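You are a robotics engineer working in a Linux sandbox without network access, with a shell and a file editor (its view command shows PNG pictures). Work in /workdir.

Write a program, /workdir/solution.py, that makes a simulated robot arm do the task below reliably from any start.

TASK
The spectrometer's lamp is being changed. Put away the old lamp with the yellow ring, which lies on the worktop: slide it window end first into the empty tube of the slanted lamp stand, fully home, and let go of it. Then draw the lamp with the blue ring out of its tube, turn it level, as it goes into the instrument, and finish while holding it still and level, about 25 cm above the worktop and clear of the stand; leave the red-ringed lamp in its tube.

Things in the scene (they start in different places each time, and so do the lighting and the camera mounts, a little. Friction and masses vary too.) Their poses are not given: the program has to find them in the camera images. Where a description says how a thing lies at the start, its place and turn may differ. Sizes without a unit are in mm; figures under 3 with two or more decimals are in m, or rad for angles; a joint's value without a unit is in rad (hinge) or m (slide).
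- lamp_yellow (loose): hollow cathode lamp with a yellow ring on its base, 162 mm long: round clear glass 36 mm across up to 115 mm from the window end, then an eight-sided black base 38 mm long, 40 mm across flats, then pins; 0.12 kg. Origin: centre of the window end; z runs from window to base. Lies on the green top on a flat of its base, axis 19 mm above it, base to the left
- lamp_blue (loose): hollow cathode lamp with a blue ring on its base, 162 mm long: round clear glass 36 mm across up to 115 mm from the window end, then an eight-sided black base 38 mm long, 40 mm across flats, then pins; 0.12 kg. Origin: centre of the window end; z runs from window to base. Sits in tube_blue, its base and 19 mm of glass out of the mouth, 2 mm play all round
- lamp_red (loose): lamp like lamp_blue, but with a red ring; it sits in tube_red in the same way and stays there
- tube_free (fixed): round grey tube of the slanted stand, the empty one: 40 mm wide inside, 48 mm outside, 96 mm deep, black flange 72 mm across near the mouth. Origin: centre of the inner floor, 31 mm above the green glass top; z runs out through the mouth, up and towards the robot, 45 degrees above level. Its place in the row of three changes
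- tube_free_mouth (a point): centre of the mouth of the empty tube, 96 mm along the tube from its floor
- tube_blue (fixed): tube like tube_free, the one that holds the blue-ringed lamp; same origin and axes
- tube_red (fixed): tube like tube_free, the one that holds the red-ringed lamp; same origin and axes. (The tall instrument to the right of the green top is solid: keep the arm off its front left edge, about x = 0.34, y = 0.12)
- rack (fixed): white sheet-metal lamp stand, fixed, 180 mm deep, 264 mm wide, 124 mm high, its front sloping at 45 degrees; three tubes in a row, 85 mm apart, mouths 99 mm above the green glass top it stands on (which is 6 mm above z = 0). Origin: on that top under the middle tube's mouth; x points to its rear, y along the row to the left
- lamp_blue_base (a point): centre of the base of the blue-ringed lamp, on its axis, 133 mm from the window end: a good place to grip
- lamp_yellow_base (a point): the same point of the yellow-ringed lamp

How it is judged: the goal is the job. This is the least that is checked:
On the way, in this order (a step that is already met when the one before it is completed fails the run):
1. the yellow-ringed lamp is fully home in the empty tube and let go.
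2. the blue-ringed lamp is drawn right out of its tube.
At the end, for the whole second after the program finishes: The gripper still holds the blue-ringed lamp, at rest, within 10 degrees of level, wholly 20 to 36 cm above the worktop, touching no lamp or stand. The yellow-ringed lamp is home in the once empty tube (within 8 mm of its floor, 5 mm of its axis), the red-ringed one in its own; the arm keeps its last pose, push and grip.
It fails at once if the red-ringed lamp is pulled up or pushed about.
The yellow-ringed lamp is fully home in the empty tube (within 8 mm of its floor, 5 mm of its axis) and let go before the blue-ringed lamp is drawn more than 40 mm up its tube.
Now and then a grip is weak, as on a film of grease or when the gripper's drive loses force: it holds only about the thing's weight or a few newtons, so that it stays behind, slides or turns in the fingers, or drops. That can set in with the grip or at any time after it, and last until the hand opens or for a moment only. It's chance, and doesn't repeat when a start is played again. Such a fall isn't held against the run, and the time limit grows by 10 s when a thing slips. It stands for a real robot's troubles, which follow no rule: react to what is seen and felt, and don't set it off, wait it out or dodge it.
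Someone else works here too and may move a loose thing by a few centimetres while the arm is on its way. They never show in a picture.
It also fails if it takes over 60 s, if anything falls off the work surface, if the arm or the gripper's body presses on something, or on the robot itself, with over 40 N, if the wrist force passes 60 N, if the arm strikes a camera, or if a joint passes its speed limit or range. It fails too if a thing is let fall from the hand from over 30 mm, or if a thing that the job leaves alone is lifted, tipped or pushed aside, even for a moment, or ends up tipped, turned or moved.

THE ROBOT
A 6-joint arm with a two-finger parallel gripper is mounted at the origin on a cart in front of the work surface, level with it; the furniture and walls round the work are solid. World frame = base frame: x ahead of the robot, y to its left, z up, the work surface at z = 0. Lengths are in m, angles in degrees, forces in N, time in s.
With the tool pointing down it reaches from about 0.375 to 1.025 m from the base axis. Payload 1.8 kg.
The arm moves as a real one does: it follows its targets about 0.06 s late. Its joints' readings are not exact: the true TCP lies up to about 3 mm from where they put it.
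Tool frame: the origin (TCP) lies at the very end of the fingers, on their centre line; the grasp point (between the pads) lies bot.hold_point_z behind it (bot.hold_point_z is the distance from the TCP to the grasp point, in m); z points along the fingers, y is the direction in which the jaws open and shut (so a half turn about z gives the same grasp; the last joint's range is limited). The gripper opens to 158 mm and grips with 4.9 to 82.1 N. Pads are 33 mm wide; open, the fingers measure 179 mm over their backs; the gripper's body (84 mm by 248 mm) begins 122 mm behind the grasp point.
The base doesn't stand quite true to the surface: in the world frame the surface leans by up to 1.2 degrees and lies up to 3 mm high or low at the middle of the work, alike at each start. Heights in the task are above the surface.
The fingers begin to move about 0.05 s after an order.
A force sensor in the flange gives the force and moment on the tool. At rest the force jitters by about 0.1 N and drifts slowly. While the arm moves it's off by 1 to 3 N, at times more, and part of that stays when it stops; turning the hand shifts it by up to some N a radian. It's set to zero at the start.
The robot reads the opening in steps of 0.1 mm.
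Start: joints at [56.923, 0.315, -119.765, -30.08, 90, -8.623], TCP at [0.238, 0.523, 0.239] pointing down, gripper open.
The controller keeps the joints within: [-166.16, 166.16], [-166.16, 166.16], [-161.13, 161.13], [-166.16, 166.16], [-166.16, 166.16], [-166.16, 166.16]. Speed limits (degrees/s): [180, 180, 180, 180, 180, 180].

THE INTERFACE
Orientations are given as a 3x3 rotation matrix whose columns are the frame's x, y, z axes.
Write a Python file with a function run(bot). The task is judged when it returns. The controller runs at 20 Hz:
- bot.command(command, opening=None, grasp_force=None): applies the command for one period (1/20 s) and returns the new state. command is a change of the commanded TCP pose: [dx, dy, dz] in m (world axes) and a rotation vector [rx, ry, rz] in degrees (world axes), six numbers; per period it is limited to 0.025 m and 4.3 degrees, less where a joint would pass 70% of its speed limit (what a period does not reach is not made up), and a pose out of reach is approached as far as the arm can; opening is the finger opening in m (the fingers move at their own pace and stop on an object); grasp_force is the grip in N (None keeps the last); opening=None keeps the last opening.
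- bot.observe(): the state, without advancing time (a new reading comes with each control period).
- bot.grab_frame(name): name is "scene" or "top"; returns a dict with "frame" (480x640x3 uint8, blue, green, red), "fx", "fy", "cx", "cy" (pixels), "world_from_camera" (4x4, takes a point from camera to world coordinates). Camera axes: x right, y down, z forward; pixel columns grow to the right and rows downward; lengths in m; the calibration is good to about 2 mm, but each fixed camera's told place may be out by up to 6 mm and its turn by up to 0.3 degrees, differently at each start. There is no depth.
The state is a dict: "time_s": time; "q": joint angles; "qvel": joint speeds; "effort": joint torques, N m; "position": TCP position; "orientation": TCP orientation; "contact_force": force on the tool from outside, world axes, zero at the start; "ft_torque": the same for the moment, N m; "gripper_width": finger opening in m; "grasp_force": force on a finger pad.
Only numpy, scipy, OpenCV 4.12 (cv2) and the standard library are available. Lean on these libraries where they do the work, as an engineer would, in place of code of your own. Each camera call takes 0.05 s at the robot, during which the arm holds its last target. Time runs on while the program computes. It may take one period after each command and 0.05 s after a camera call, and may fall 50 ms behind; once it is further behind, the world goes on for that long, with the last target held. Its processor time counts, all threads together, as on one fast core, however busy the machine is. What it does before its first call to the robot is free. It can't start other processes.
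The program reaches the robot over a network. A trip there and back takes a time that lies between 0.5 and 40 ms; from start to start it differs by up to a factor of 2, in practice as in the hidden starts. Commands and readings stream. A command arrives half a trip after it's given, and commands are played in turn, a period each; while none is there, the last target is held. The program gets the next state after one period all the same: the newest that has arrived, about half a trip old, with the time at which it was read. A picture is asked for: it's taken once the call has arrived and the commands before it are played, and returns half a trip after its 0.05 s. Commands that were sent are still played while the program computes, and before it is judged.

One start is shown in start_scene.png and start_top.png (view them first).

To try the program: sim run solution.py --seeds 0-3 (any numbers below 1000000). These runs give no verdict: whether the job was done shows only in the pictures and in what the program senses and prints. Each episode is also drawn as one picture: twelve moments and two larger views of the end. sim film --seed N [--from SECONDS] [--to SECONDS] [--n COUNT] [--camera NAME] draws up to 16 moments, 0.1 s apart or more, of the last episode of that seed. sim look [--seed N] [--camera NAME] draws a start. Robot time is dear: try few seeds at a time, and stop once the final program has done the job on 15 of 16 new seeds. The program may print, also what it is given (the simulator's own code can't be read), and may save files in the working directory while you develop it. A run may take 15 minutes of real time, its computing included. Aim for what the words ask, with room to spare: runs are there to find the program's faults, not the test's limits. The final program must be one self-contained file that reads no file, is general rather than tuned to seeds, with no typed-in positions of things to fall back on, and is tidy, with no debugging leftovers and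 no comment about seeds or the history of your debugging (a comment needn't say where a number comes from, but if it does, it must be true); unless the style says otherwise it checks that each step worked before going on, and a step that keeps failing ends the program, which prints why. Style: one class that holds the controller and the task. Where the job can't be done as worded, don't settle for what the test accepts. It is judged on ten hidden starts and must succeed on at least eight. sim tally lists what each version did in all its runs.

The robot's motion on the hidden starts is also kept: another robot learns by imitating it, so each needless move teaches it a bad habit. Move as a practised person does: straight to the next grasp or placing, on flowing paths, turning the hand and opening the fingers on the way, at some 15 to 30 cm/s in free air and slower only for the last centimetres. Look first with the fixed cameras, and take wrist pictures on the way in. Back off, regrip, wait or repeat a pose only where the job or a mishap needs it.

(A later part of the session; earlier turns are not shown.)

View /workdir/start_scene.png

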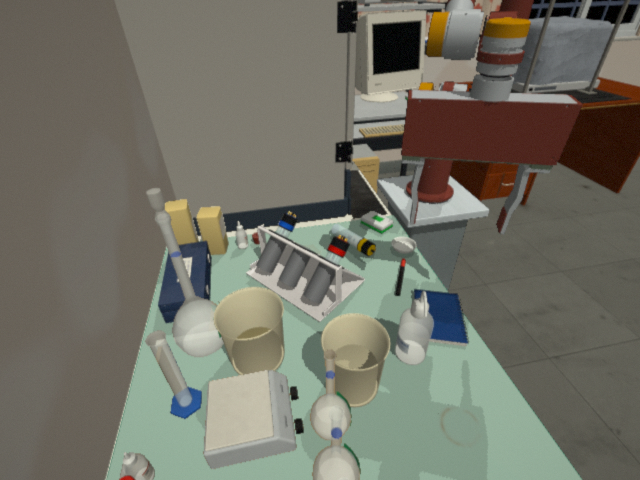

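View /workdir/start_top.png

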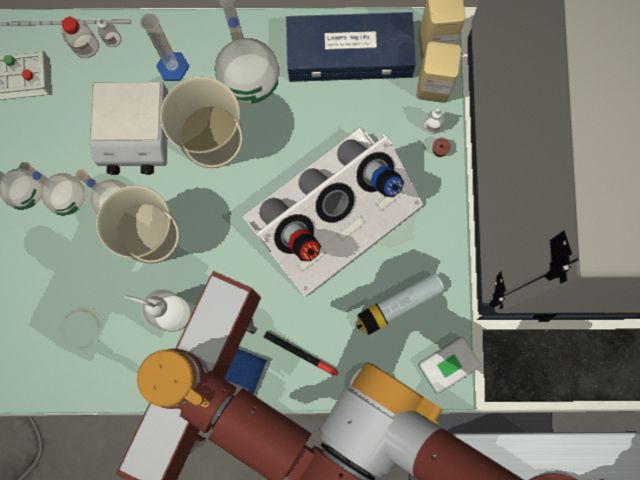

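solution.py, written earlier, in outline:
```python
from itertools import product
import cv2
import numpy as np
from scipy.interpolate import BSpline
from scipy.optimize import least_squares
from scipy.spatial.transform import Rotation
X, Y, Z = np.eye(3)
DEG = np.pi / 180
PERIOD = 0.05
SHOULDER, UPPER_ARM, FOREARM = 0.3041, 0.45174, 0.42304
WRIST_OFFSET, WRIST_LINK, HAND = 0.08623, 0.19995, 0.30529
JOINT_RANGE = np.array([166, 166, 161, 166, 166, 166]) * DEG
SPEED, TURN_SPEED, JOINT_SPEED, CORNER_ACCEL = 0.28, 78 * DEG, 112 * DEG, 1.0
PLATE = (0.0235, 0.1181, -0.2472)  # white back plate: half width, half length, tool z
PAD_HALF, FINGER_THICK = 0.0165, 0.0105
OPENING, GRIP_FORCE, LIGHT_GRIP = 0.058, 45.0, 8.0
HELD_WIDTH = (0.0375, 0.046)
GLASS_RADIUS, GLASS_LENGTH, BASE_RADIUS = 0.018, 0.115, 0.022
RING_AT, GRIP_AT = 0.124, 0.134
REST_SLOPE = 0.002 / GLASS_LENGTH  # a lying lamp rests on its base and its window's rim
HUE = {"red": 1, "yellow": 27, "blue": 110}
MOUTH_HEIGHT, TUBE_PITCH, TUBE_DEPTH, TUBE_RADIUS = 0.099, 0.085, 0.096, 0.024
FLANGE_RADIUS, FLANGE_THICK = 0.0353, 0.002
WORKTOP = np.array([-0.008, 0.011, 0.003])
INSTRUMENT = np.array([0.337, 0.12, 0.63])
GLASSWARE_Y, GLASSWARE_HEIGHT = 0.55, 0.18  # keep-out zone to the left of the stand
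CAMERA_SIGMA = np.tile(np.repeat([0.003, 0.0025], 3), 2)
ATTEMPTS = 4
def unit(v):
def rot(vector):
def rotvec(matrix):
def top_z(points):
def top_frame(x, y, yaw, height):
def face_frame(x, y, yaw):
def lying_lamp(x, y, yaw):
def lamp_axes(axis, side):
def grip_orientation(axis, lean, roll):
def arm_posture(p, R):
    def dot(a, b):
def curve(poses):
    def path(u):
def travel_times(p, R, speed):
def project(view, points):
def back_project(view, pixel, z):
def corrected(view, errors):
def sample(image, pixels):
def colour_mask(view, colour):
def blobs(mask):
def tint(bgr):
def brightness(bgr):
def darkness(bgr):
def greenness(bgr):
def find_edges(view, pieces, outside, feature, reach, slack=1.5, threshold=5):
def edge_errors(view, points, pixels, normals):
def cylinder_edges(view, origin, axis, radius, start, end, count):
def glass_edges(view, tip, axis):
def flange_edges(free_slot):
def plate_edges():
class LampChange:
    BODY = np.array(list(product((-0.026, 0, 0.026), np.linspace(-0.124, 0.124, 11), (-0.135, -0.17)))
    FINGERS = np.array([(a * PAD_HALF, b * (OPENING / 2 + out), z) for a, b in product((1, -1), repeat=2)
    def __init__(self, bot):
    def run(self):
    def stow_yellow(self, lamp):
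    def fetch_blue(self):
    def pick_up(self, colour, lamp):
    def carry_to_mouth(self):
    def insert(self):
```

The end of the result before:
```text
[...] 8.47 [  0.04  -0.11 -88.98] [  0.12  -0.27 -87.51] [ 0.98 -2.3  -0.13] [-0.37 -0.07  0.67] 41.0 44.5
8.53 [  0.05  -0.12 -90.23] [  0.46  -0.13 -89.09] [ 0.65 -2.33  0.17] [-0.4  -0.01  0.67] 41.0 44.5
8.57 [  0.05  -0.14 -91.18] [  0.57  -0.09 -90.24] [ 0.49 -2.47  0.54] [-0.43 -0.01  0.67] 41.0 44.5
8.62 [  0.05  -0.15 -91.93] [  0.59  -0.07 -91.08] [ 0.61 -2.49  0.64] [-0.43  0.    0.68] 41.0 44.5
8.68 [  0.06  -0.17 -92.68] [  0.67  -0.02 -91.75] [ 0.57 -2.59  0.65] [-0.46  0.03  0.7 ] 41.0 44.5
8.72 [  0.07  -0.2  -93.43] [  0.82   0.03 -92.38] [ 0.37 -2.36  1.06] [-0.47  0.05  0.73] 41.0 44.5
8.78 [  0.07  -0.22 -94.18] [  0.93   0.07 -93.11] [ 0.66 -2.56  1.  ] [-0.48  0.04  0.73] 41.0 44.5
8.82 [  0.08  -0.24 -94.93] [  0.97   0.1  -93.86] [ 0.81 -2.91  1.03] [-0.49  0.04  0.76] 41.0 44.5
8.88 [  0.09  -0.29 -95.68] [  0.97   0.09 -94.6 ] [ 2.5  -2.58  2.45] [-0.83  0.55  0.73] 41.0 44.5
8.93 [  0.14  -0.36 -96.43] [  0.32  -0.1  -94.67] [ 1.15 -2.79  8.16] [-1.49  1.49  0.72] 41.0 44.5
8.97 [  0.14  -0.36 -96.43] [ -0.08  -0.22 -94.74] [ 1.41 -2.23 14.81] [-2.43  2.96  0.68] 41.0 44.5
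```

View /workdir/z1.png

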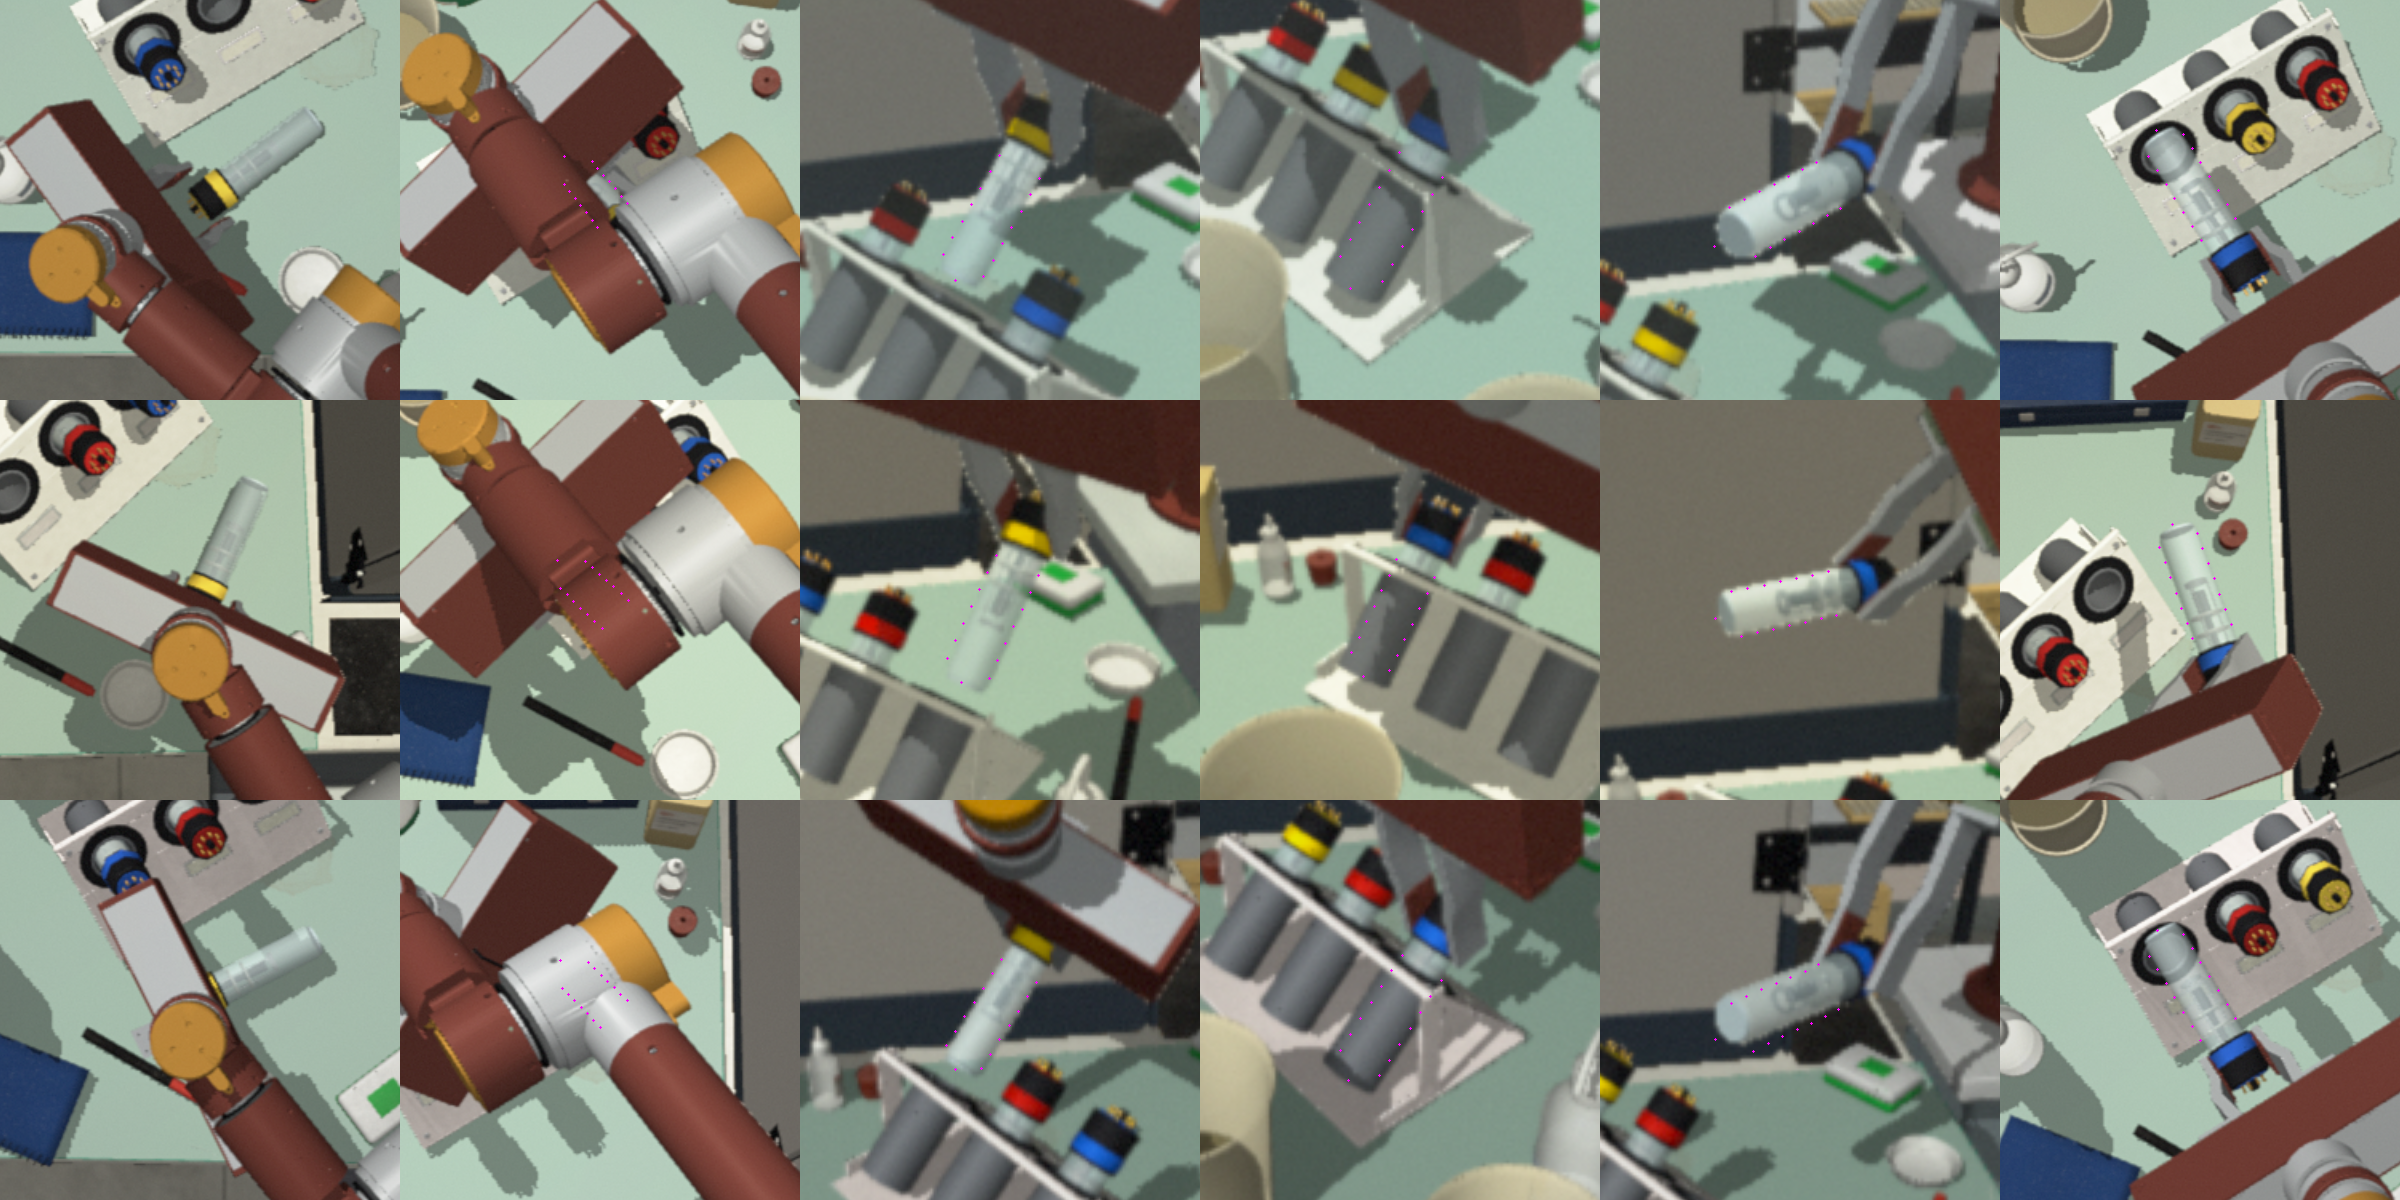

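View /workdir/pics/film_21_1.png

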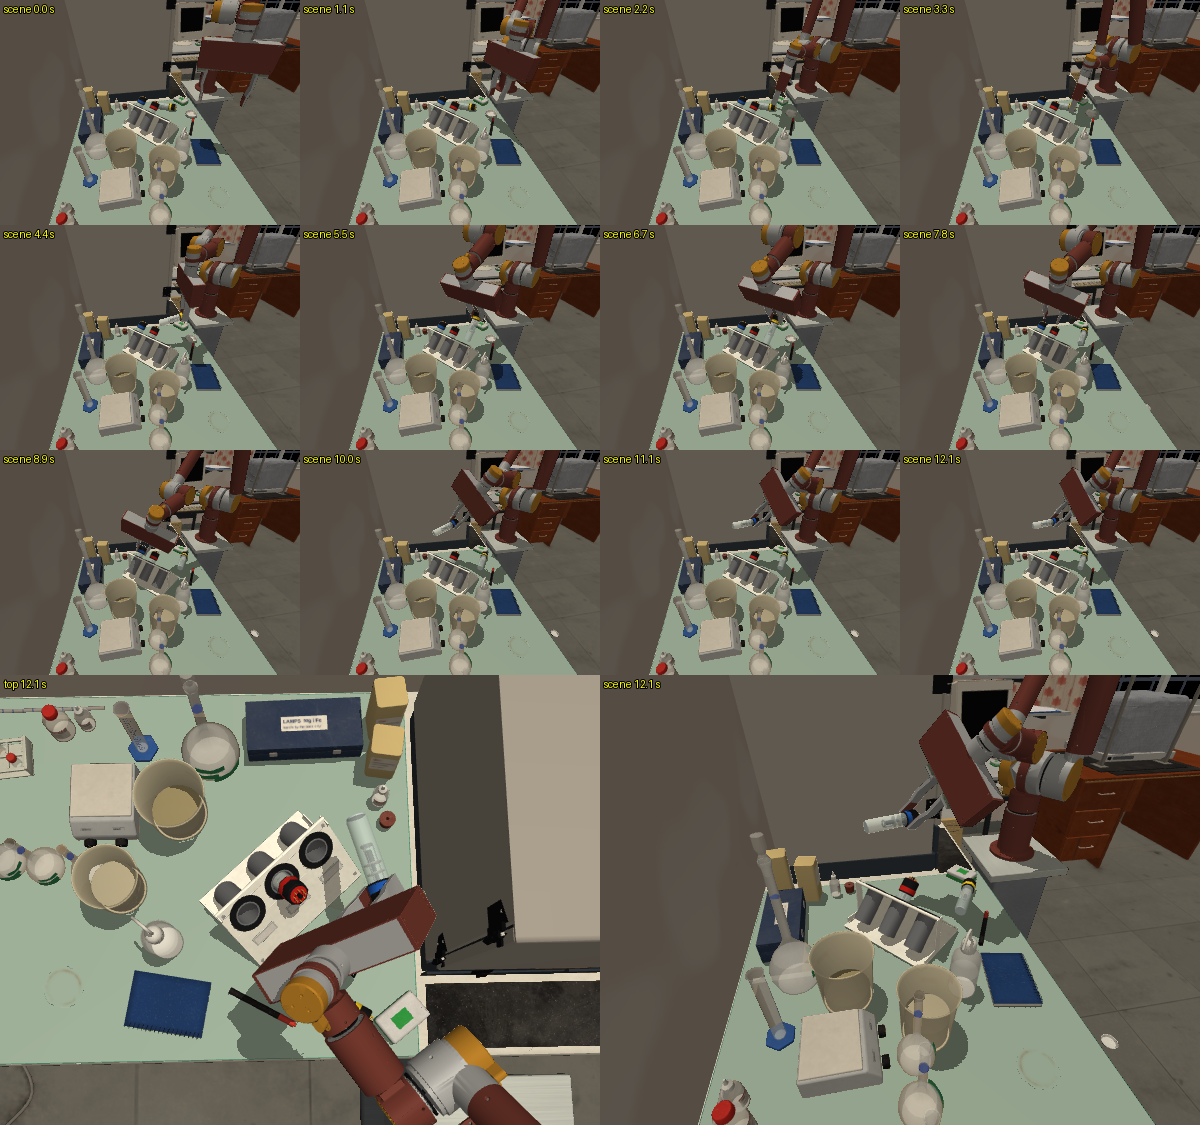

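```bash
cd /workdir; cat > z2.py <<'E'
import pickle
from solution import *
np.set_printoptions(precision=2,suppress=True,linewidth=200)
L=pickle.load(open('data/r1.pkl','rb'))
for (p,R),s in L['steps']:
    if 1.8<s['time_s']<3.9 or 8.1<s['time_s']<10.8:print('%.2f'%s['time_s'],p*1e3,(s['position']-p)*1e3,rotvec(R.T@s['orientation'])/DEG,s['contact_force'],'%.1f %.1f'%(s['gripper_width']*1e3,s['grasp_force']))
q=np.radians([56.923, 0.315, -119.765, -30.08, 90, -8.623]);r=np.array([np.cos(q[0]),np.sin(q[0]),0]);d=lambda a:np.sin(a)*r+np.cos(a)*Z
print((SHOULDER*Z+UPPER_ARM*d(q[1])+FOREARM*d(q[1]-q[2])+WRIST_OFFSET*np.cross(Z,r)+WRIST_LINK*r-HAND*Z)*1e3)
print(arm_posture(s['position'][None],s['orientation'][None])[0]/DEG,s['q'])
ims=[]
for i in (0,1,11):
    L=pickle.load(open(f'data/r{i}.pkl','rb'));row=[]
    for k in(4,6,7):
        im=cv2.GaussianBlur(L['views'][k]['frame'].astype(np.float32),(0,0),.8);m=cv2.inRange(tint(im)-L['tint'],(-0.15, -0.18), (-0.02, -0.035))
        row.append(np.where(m[...,None]>0,im,[0,0,120]).astype(np.uint8)[80:340,180:500])
    ims.append(np.hstack(row))
cv2.imwrite('z1.png',cv2.resize(np.vstack(ims),None,fx=2,fy=2))
E
python3 z2.py
```

View /workdir/z1.png

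```text
1.83 [339.63 246.5   66.87] [2.26 5.6  8.11] [-0.07  0.49 -0.36] [-12.13   1.42  -2.5 ] 58.0 0.0
1.88 [339.79 246.4   66.05] [3.12 5.49 6.4 ] [-0.04  0.51 -0.2 ] [-11.66   2.4   -1.74] 58.0 0.0
1.93 [339.82 246.39  65.87] [4.14 5.73 6.15] [ 0.08  0.62 -0.13] [-10.66   2.47  -1.4 ] 58.0 0.0
1.98 [339.82 246.39  65.87] [4.36 5.76 6.42] [ 0.17  0.7  -0.12] [-11.41   2.61  -0.56] 58.0 0.0
2.03 [339.82 246.39  65.87] [4.03 5.46 6.45] [ 0.18  0.74 -0.11] [-11.32   2.8   -0.19] 58.0 0.0
2.08 [339.82 246.39  65.87] [3.3  4.79 5.87] [ 0.1   0.71 -0.11] [-11.26   2.79  -1.38] 58.0 0.0
2.13 [339.82 246.39  65.87] [2.63 4.12 5.46] [ 0.03  0.69 -0.1 ] [-12.09   2.38  -1.22] 58.0 0.0
2.18 [339.82 246.39  65.87] [2.33 3.79 5.27] [ 0.01  0.68 -0.08] [-11.83   2.69  -1.57] 58.0 0.0
2.23 [339.82 246.39  65.87] [2.23 3.38 5.18] [-0.01  0.7  -0.06] [-11.23   2.26  -1.28] 58.0 0.0
2.28 [339.82 246.39  65.87] [2.09 3.16 5.08] [-0.02  0.7  -0.04] [-11.38   2.72  -1.1 ] 58.0 0.0
2.49 [341.91 249.51  70.79] [-0.22 -0.68 -0.06] [-0.04  0.01  0.05] [-11.68   2.98  -1.34] 58.0 0.0
2.54 [341.94 249.33  70.02] [-0.19 -0.56  0.75] [-0.03  0.05  0.06] [-11.83   2.99  -1.51] 58.0 0.0
2.59 [342.   248.91  68.16] [ 0.16 -0.06  2.65] [0.05 0.16 0.09] [-11.83   3.23  -0.82] 58.0 0.0
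2.64 [342.11 248.18  64.89] [0.72 0.45 5.02] [0.1  0.32 0.16] [-11.53   3.25   0.02] 58.0 0.0
2.69 [342.3  247.16  60.2 ] [1.13 0.58 7.24] [0.09 0.48 0.22] [-11.66   2.68   0.36] 58.0 0.0
2.74 [342.61 245.96  54.42] [1.08 0.79 8.76] [0.08 0.52 0.21] [-11.9    2.32   0.36] 58.0 0.0
2.79 [343.14 244.82  48.02] [0.7  0.73 9.52] [0.05 0.49 0.21] [-11.92   2.97   0.19] 58.0 0.0
2.84 [344.23 244.18  41.52] [-0.02 -0.1   9.45] [-0.01  0.34  0.23] [-11.52   2.19  -0.35] 58.0 0.0
2.89 [345.41 243.59  34.95] [-0.48 -0.74  9.1 ] [-0.08  0.26  0.25] [-12.21   2.2   -0.55] 58.0 0.0
2.94 [346.55 243.02  28.55] [-0.56 -0.68  8.59] [-0.1   0.2   0.25] [-12.29   2.59  -0.49] 58.0 0.0
2.99 [347.59 242.5   22.75] [-0.54 -0.99  7.56] [-0.15  0.19  0.26] [-11.47   2.42  -0.85] 58.0 0.0
3.04 [348.43 242.08  18.05] [-1.25 -1.69  5.43] [-0.27  0.1   0.24] [-11.39   2.24  -1.53] 58.0 0.0
3.09 [349.02 241.78  14.76] [-2.08 -2.55  2.66] [-0.41 -0.    0.23] [-11.9    2.61  -2.7 ] 58.0 0.0
3.14 [349.36 241.61  12.89] [-2.57 -3.33  0.07] [-0.52 -0.07  0.22] [-11.27   2.69  -1.87] 58.0 0.0
3.19 [349.49 241.54  12.11] [-2.97 -3.74 -1.9 ] [-0.58 -0.13  0.18] [-11.37   2.02  -2.38] 58.0 0.0
3.24 [349.53 241.53  11.94] [-2.99 -3.62 -2.71] [-0.54 -0.15  0.15] [-11.62   2.44  -1.9 ] 58.0 0.0
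3.29 [349.53 241.53  11.94] [-2.52 -3.11 -2.3 ] [-0.42 -0.1   0.13] [-11.27   2.72  -1.32] 58.0 0.0
3.34 [349.53 241.53  11.94] [-1.93 -2.59 -1.8 ] [-0.32 -0.05  0.12] [-11.92   2.64  -0.52] 54.6 0.0
3.39 [349.53 241.53  11.94] [-1.78 -2.19 -1.94] [-0.28 -0.11  0.11] [-11.87   3.12  -1.13] 43.8 0.1
3.44 [349.53 241.53  11.94] [-1.74 -2.28 -1.89] [-0.29 -0.09  0.12] [-11.98   2.13  -1.34] 40.2 44.6
3.49 [349.53 241.53  11.94] [-1.65 -2.13 -1.89] [-0.29 -0.09  0.1 ] [-11.61   2.43  -1.99] 40.2 44.5
3.54 [349.46 241.56  12.3 ] [-1.4  -2.12 -2.18] [-0.27 -0.09  0.09] [-11.61   2.52  -2.41] 40.2 44.5
3.59 [349.17 241.72  13.91] [-1.06 -2.1  -3.69] [-0.25 -0.1   0.09] [-11.36   2.88  -3.39] 40.2 44.5
3.64 [348.48 242.15  17.79] [ 0.04 -2.22 -6.09] [-0.12 -0.04  0.14] [-11.59   2.29  -3.74] 40.2 44.5
3.69 [347.25 243.11  24.59] [ 1.65 -3.02 -9.82] [-0.1  -0.    0.24] [-11.41   2.65  -4.49] 40.2 44.6
3.74 [345.5  244.95  34.25] [  2.72  -5.38 -14.35] [-0.23  0.06  0.43] [-10.24   1.99  -4.93] 40.2 44.5
3.79 [343.34 247.97  45.98] [  2.84  -8.01 -18.11] [-0.33  0.16  0.78] [-10.2    1.71  -4.8 ] 40.2 44.5
3.84 [340.99 252.27  58.65] [  2.11 -10.28 -20.07] [-0.31  0.28  1.16] [-12.05   1.63  -4.33] 40.2 44.5
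3.89 [338.61 257.71  71.27] [  1.81 -12.09 -20.03] [-0.2   0.5   1.68] [-12.48   0.91  -3.53] 40.2 44.5
8.12 [545.06 300.8  135.93] [-4.05 17.32 14.89] [ 0.11  0.4  -0.25] [-0.92  5.99  5.06] 58.0 0.0
8.18 [546.02 295.62 127.87] [-2.5  15.68 13.38] [ 0.03  0.44 -0.15] [-0.12  4.54  4.76] 58.0 0.0
8.22 [546.69 292.   122.24] [-3.24 11.33  7.96] [ 0.18  0.12 -0.22] [-0.41  2.86  1.25] 58.0 0.0
8.28 [547.07 289.94 119.04] [-4.89  7.94  2.25] [ 0.37 -0.15 -0.37] [-1.73  2.17  0.22] 58.0 0.0
8.32 [547.23 289.09 117.71] [-5.2   6.24 -1.14] [ 0.41 -0.19 -0.44] [-1.9   3.6   0.31] 58.0 0.0
8.38 [547.27 288.9  117.42] [-3.63  5.18 -1.71] [ 0.26 -0.09 -0.36] [-1.61  3.51  2.14] 58.0 0.0
8.43 [547.27 288.9  117.42] [-1.54  4.79 -0.5 ] [ 0.08  0.07 -0.2 ] [-1.26  3.43  2.61] 58.0 0.0
8.47 [547.27 288.9  117.42] [-0.03  4.93  0.63] [-0.03  0.2  -0.08] [-0.55  4.34  3.77] 54.6 0.0
8.53 [547.27 288.9  117.42] [0.05 4.41 0.38] [-0.03  0.16 -0.08] [-2.06  5.76  2.99] 43.8 1.0
8.57 [547.27 288.9  117.42] [0.25 3.96 0.32] [-0.02  0.15 -0.07] [-0.99  5.12  4.28] 41.5 44.9
8.62 [547.27 288.9  117.42] [0.44 3.7  0.37] [-0.01  0.18 -0.01] [-0.18  5.93  4.11] 41.5 44.9
8.74 [547.13 288.77 117.6 ] [1.03 3.01 0.09] [-0.    0.19  0.06] [-0.15  7.13  5.57] 41.5 44.9
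8.79 [546.53 288.21 118.42] [ 1.59  3.48 -0.79] [-0.01  0.2   0.06] [0.04 8.52 6.31] 41.5 44.9
8.84 [545.08 286.86 120.4 ] [ 2.89  4.56 -2.75] [0.   0.22 0.1 ] [ 2.58 10.32  5.34] 41.5 44.9
8.89 [542.52 284.48 123.88] [ 4.57  6.04 -5.17] [0.04 0.26 0.12] [ 2.67 10.73  4.61] 41.5 44.9
8.94 [538.87 281.07 128.86] [ 6.32  7.67 -7.53] [0.04 0.34 0.16] [1.6  9.98 3.21] 41.5 44.9
8.99 [534.36 276.87 135.  ] [ 7.66  8.91 -9.66] [0.06 0.39 0.2 ] [2.03 9.8  3.06] 41.5 44.9
9.04 [529.39 272.24 141.78] [  8.26   9.44 -10.72] [0.08 0.38 0.2 ] [1.75 8.8  2.92] 41.5 44.9
9.09 [524.28 267.48 148.74] [  8.23   9.42 -10.98] [0.08 0.35 0.18] [0.38 8.   3.02] 41.5 44.9
9.14 [519.18 262.72 155.7 ] [  7.97   9.15 -10.87] [0.09 0.33 0.17] [0.11 7.94 3.8 ] 41.5 44.9
9.19 [514.07 257.96 162.65] [  7.71   8.93 -10.73] [0.11 0.32 0.16] [0.1  7.18 3.97] 41.5 44.9
9.24 [508.96 253.2  169.61] [  7.49   8.73 -10.72] [0.12 0.3  0.15] [0.16 7.19 3.11] 41.5 44.9
9.29 [503.85 248.44 176.58] [  7.33   8.54 -10.75] [0.13 0.28 0.14] [-0.04  7.76  2.89] 41.5 44.9
9.34 [498.75 243.68 183.53] [  7.2    8.39 -10.76] [0.14 0.27 0.14] [-0.82  5.99  2.65] 41.5 44.9
9.39 [493.64 238.92 190.5 ] [  7.09   8.23 -10.77] [0.14 0.25 0.13] [-1.05  6.32  1.76] 41.5 44.9
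9.44 [488.54 234.17 197.45] [  6.89   6.78 -10.9 ] [0.05 0.05 0.08] [-0.9   3.62  2.5 ] 41.5 44.9
9.49 [483.95 229.71 204.88] [  5.79   5.89 -12.21] [ 0.71 -1.2  -1.92] [-1.64  3.52 -0.85] 41.5 44.9
9.54 [480.98 226.66 210.78] [  4.18   4.36 -11.14] [ 1.33 -2.45 -3.96] [0.33 5.44 0.51] 41.5 44.9
9.59 [478.9  224.44 215.47] [ 2.4   1.92 -8.55] [ 1.34 -2.82 -4.37] [-1.86  2.03  3.06] 41.5 44.9
9.64 [477.21 222.59 219.62] [ 1.18  2.   -7.14] [ 1.38 -2.69 -4.4 ] [-3.11  3.8   2.63] 41.5 44.9
9.69 [475.76 220.96 223.45] [ 0.5   0.75 -6.97] [ 1.43 -2.74 -4.35] [-2.74  3.75  2.61] 41.5 44.9
9.74 [474.48 219.48 227.06] [ 0.53 -1.4  -7.02] [ 1.38 -2.91 -4.26] [-2.87  1.58  2.22] 41.5 44.9
9.79 [473.31 218.11 230.5 ] [ 0.46 -2.29 -7.08] [ 1.41 -2.98 -4.19] [-4.18  1.4   2.17] 41.5 44.9
9.84 [472.24 216.83 233.81] [ 0.63 -2.75 -6.8 ] [ 1.38 -3.   -4.14] [-4.53  1.9   2.06] 41.5 44.9
9.89 [471.25 215.63 237.02] [ 0.85 -3.11 -6.48] [ 1.34 -3.01 -4.1 ] [-5.02  1.73  1.41] 41.5 44.9
9.94 [470.32 214.48 240.14] [ 0.89 -3.28 -6.29] [ 1.31 -3.02 -4.08] [-5.92  1.64  0.7 ] 41.5 44.9
9.99 [469.47 213.41 243.11] [ 0.84 -3.38 -6.12] [ 1.26 -2.98 -4.  ] [-6.56  1.92  0.34] 41.5 44.9
10.04 [468.74 212.48 245.75] [ 0.74 -3.59 -5.7 ] [ 1.13 -2.8  -3.69] [-6.31  1.2   1.4 ] 41.5 44.9
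10.09 [468.16 211.74 247.86] [ 0.36 -3.85 -5.31] [ 0.95 -2.46 -3.11] [-7.3   1.72  0.38] 41.5 44.9
10.14 [467.78 211.24 249.31] [-0.43 -4.3  -4.5 ] [ 0.75 -1.97 -2.28] [-8.08  0.55 -0.4 ] 41.5 44.9
10.19 [467.56 210.96 250.13] [-0.63 -4.43 -2.49] [ 0.46 -1.31 -1.33] [-9.36  1.93  0.98] 41.5 44.9
10.24 [467.47 210.84 250.48] [-0.42 -4.41 -1.29] [ 0.26 -0.82 -0.54] [-9.01  1.42  0.25] 41.5 44.9
10.29 [467.45 210.82 250.55] [-0.5  -4.58 -0.88] [ 0.11 -0.56 -0.07] [-8.68  0.65 -0.75] 41.5 44.9
10.34 [467.45 210.82 250.55] [-0.25 -3.95 -0.45] [ 0.07 -0.4   0.14] [-8.57  1.25 -0.8 ] 41.5 44.9
10.39 [467.45 210.82 250.55] [ 0.2  -3.48  0.22] [ 0.01 -0.29  0.22] [-8.19  1.47  0.27] 41.5 44.9
10.44 [467.45 210.82 250.55] [-0.06 -3.16 -0.11] [-0.01 -0.28  0.18] [-8.37  1.09  0.58] 41.5 44.9
10.49 [467.45 210.82 250.55] [-0.57 -2.55 -1.  ] [ 0.04 -0.31  0.08] [-8.43  1.71 -0.63] 41.5 44.9
10.54 [467.45 210.82 250.55] [-0.7  -2.13 -1.23] [ 0.04 -0.3   0.04] [-8.56  1.54 -0.47] 41.5 44.9
10.59 [467.45 210.82 250.55] [-0.73 -1.73 -1.22] [ 0.02 -0.26  0.01] [-8.29  1.62 -0.22] 41.5 44.9
10.64 [467.45 210.82 250.55] [-0.85 -1.31 -1.34] [ 0.03 -0.23 -0.01] [-8.37  1.25 -0.39] 41.5 44.9
10.69 [467.45 210.82 250.55] [-0.98 -1.02 -1.5 ] [ 0.03 -0.22 -0.05] [-8.41  1.31 -0.42] 41.5 44.9
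[238.01 523.43 238.51]
[[  35.91   -2.93 -143.31  -65.11   51.54    5.67]] [  35.91   -2.93 -143.31  -65.11   51.54    5.67]
```

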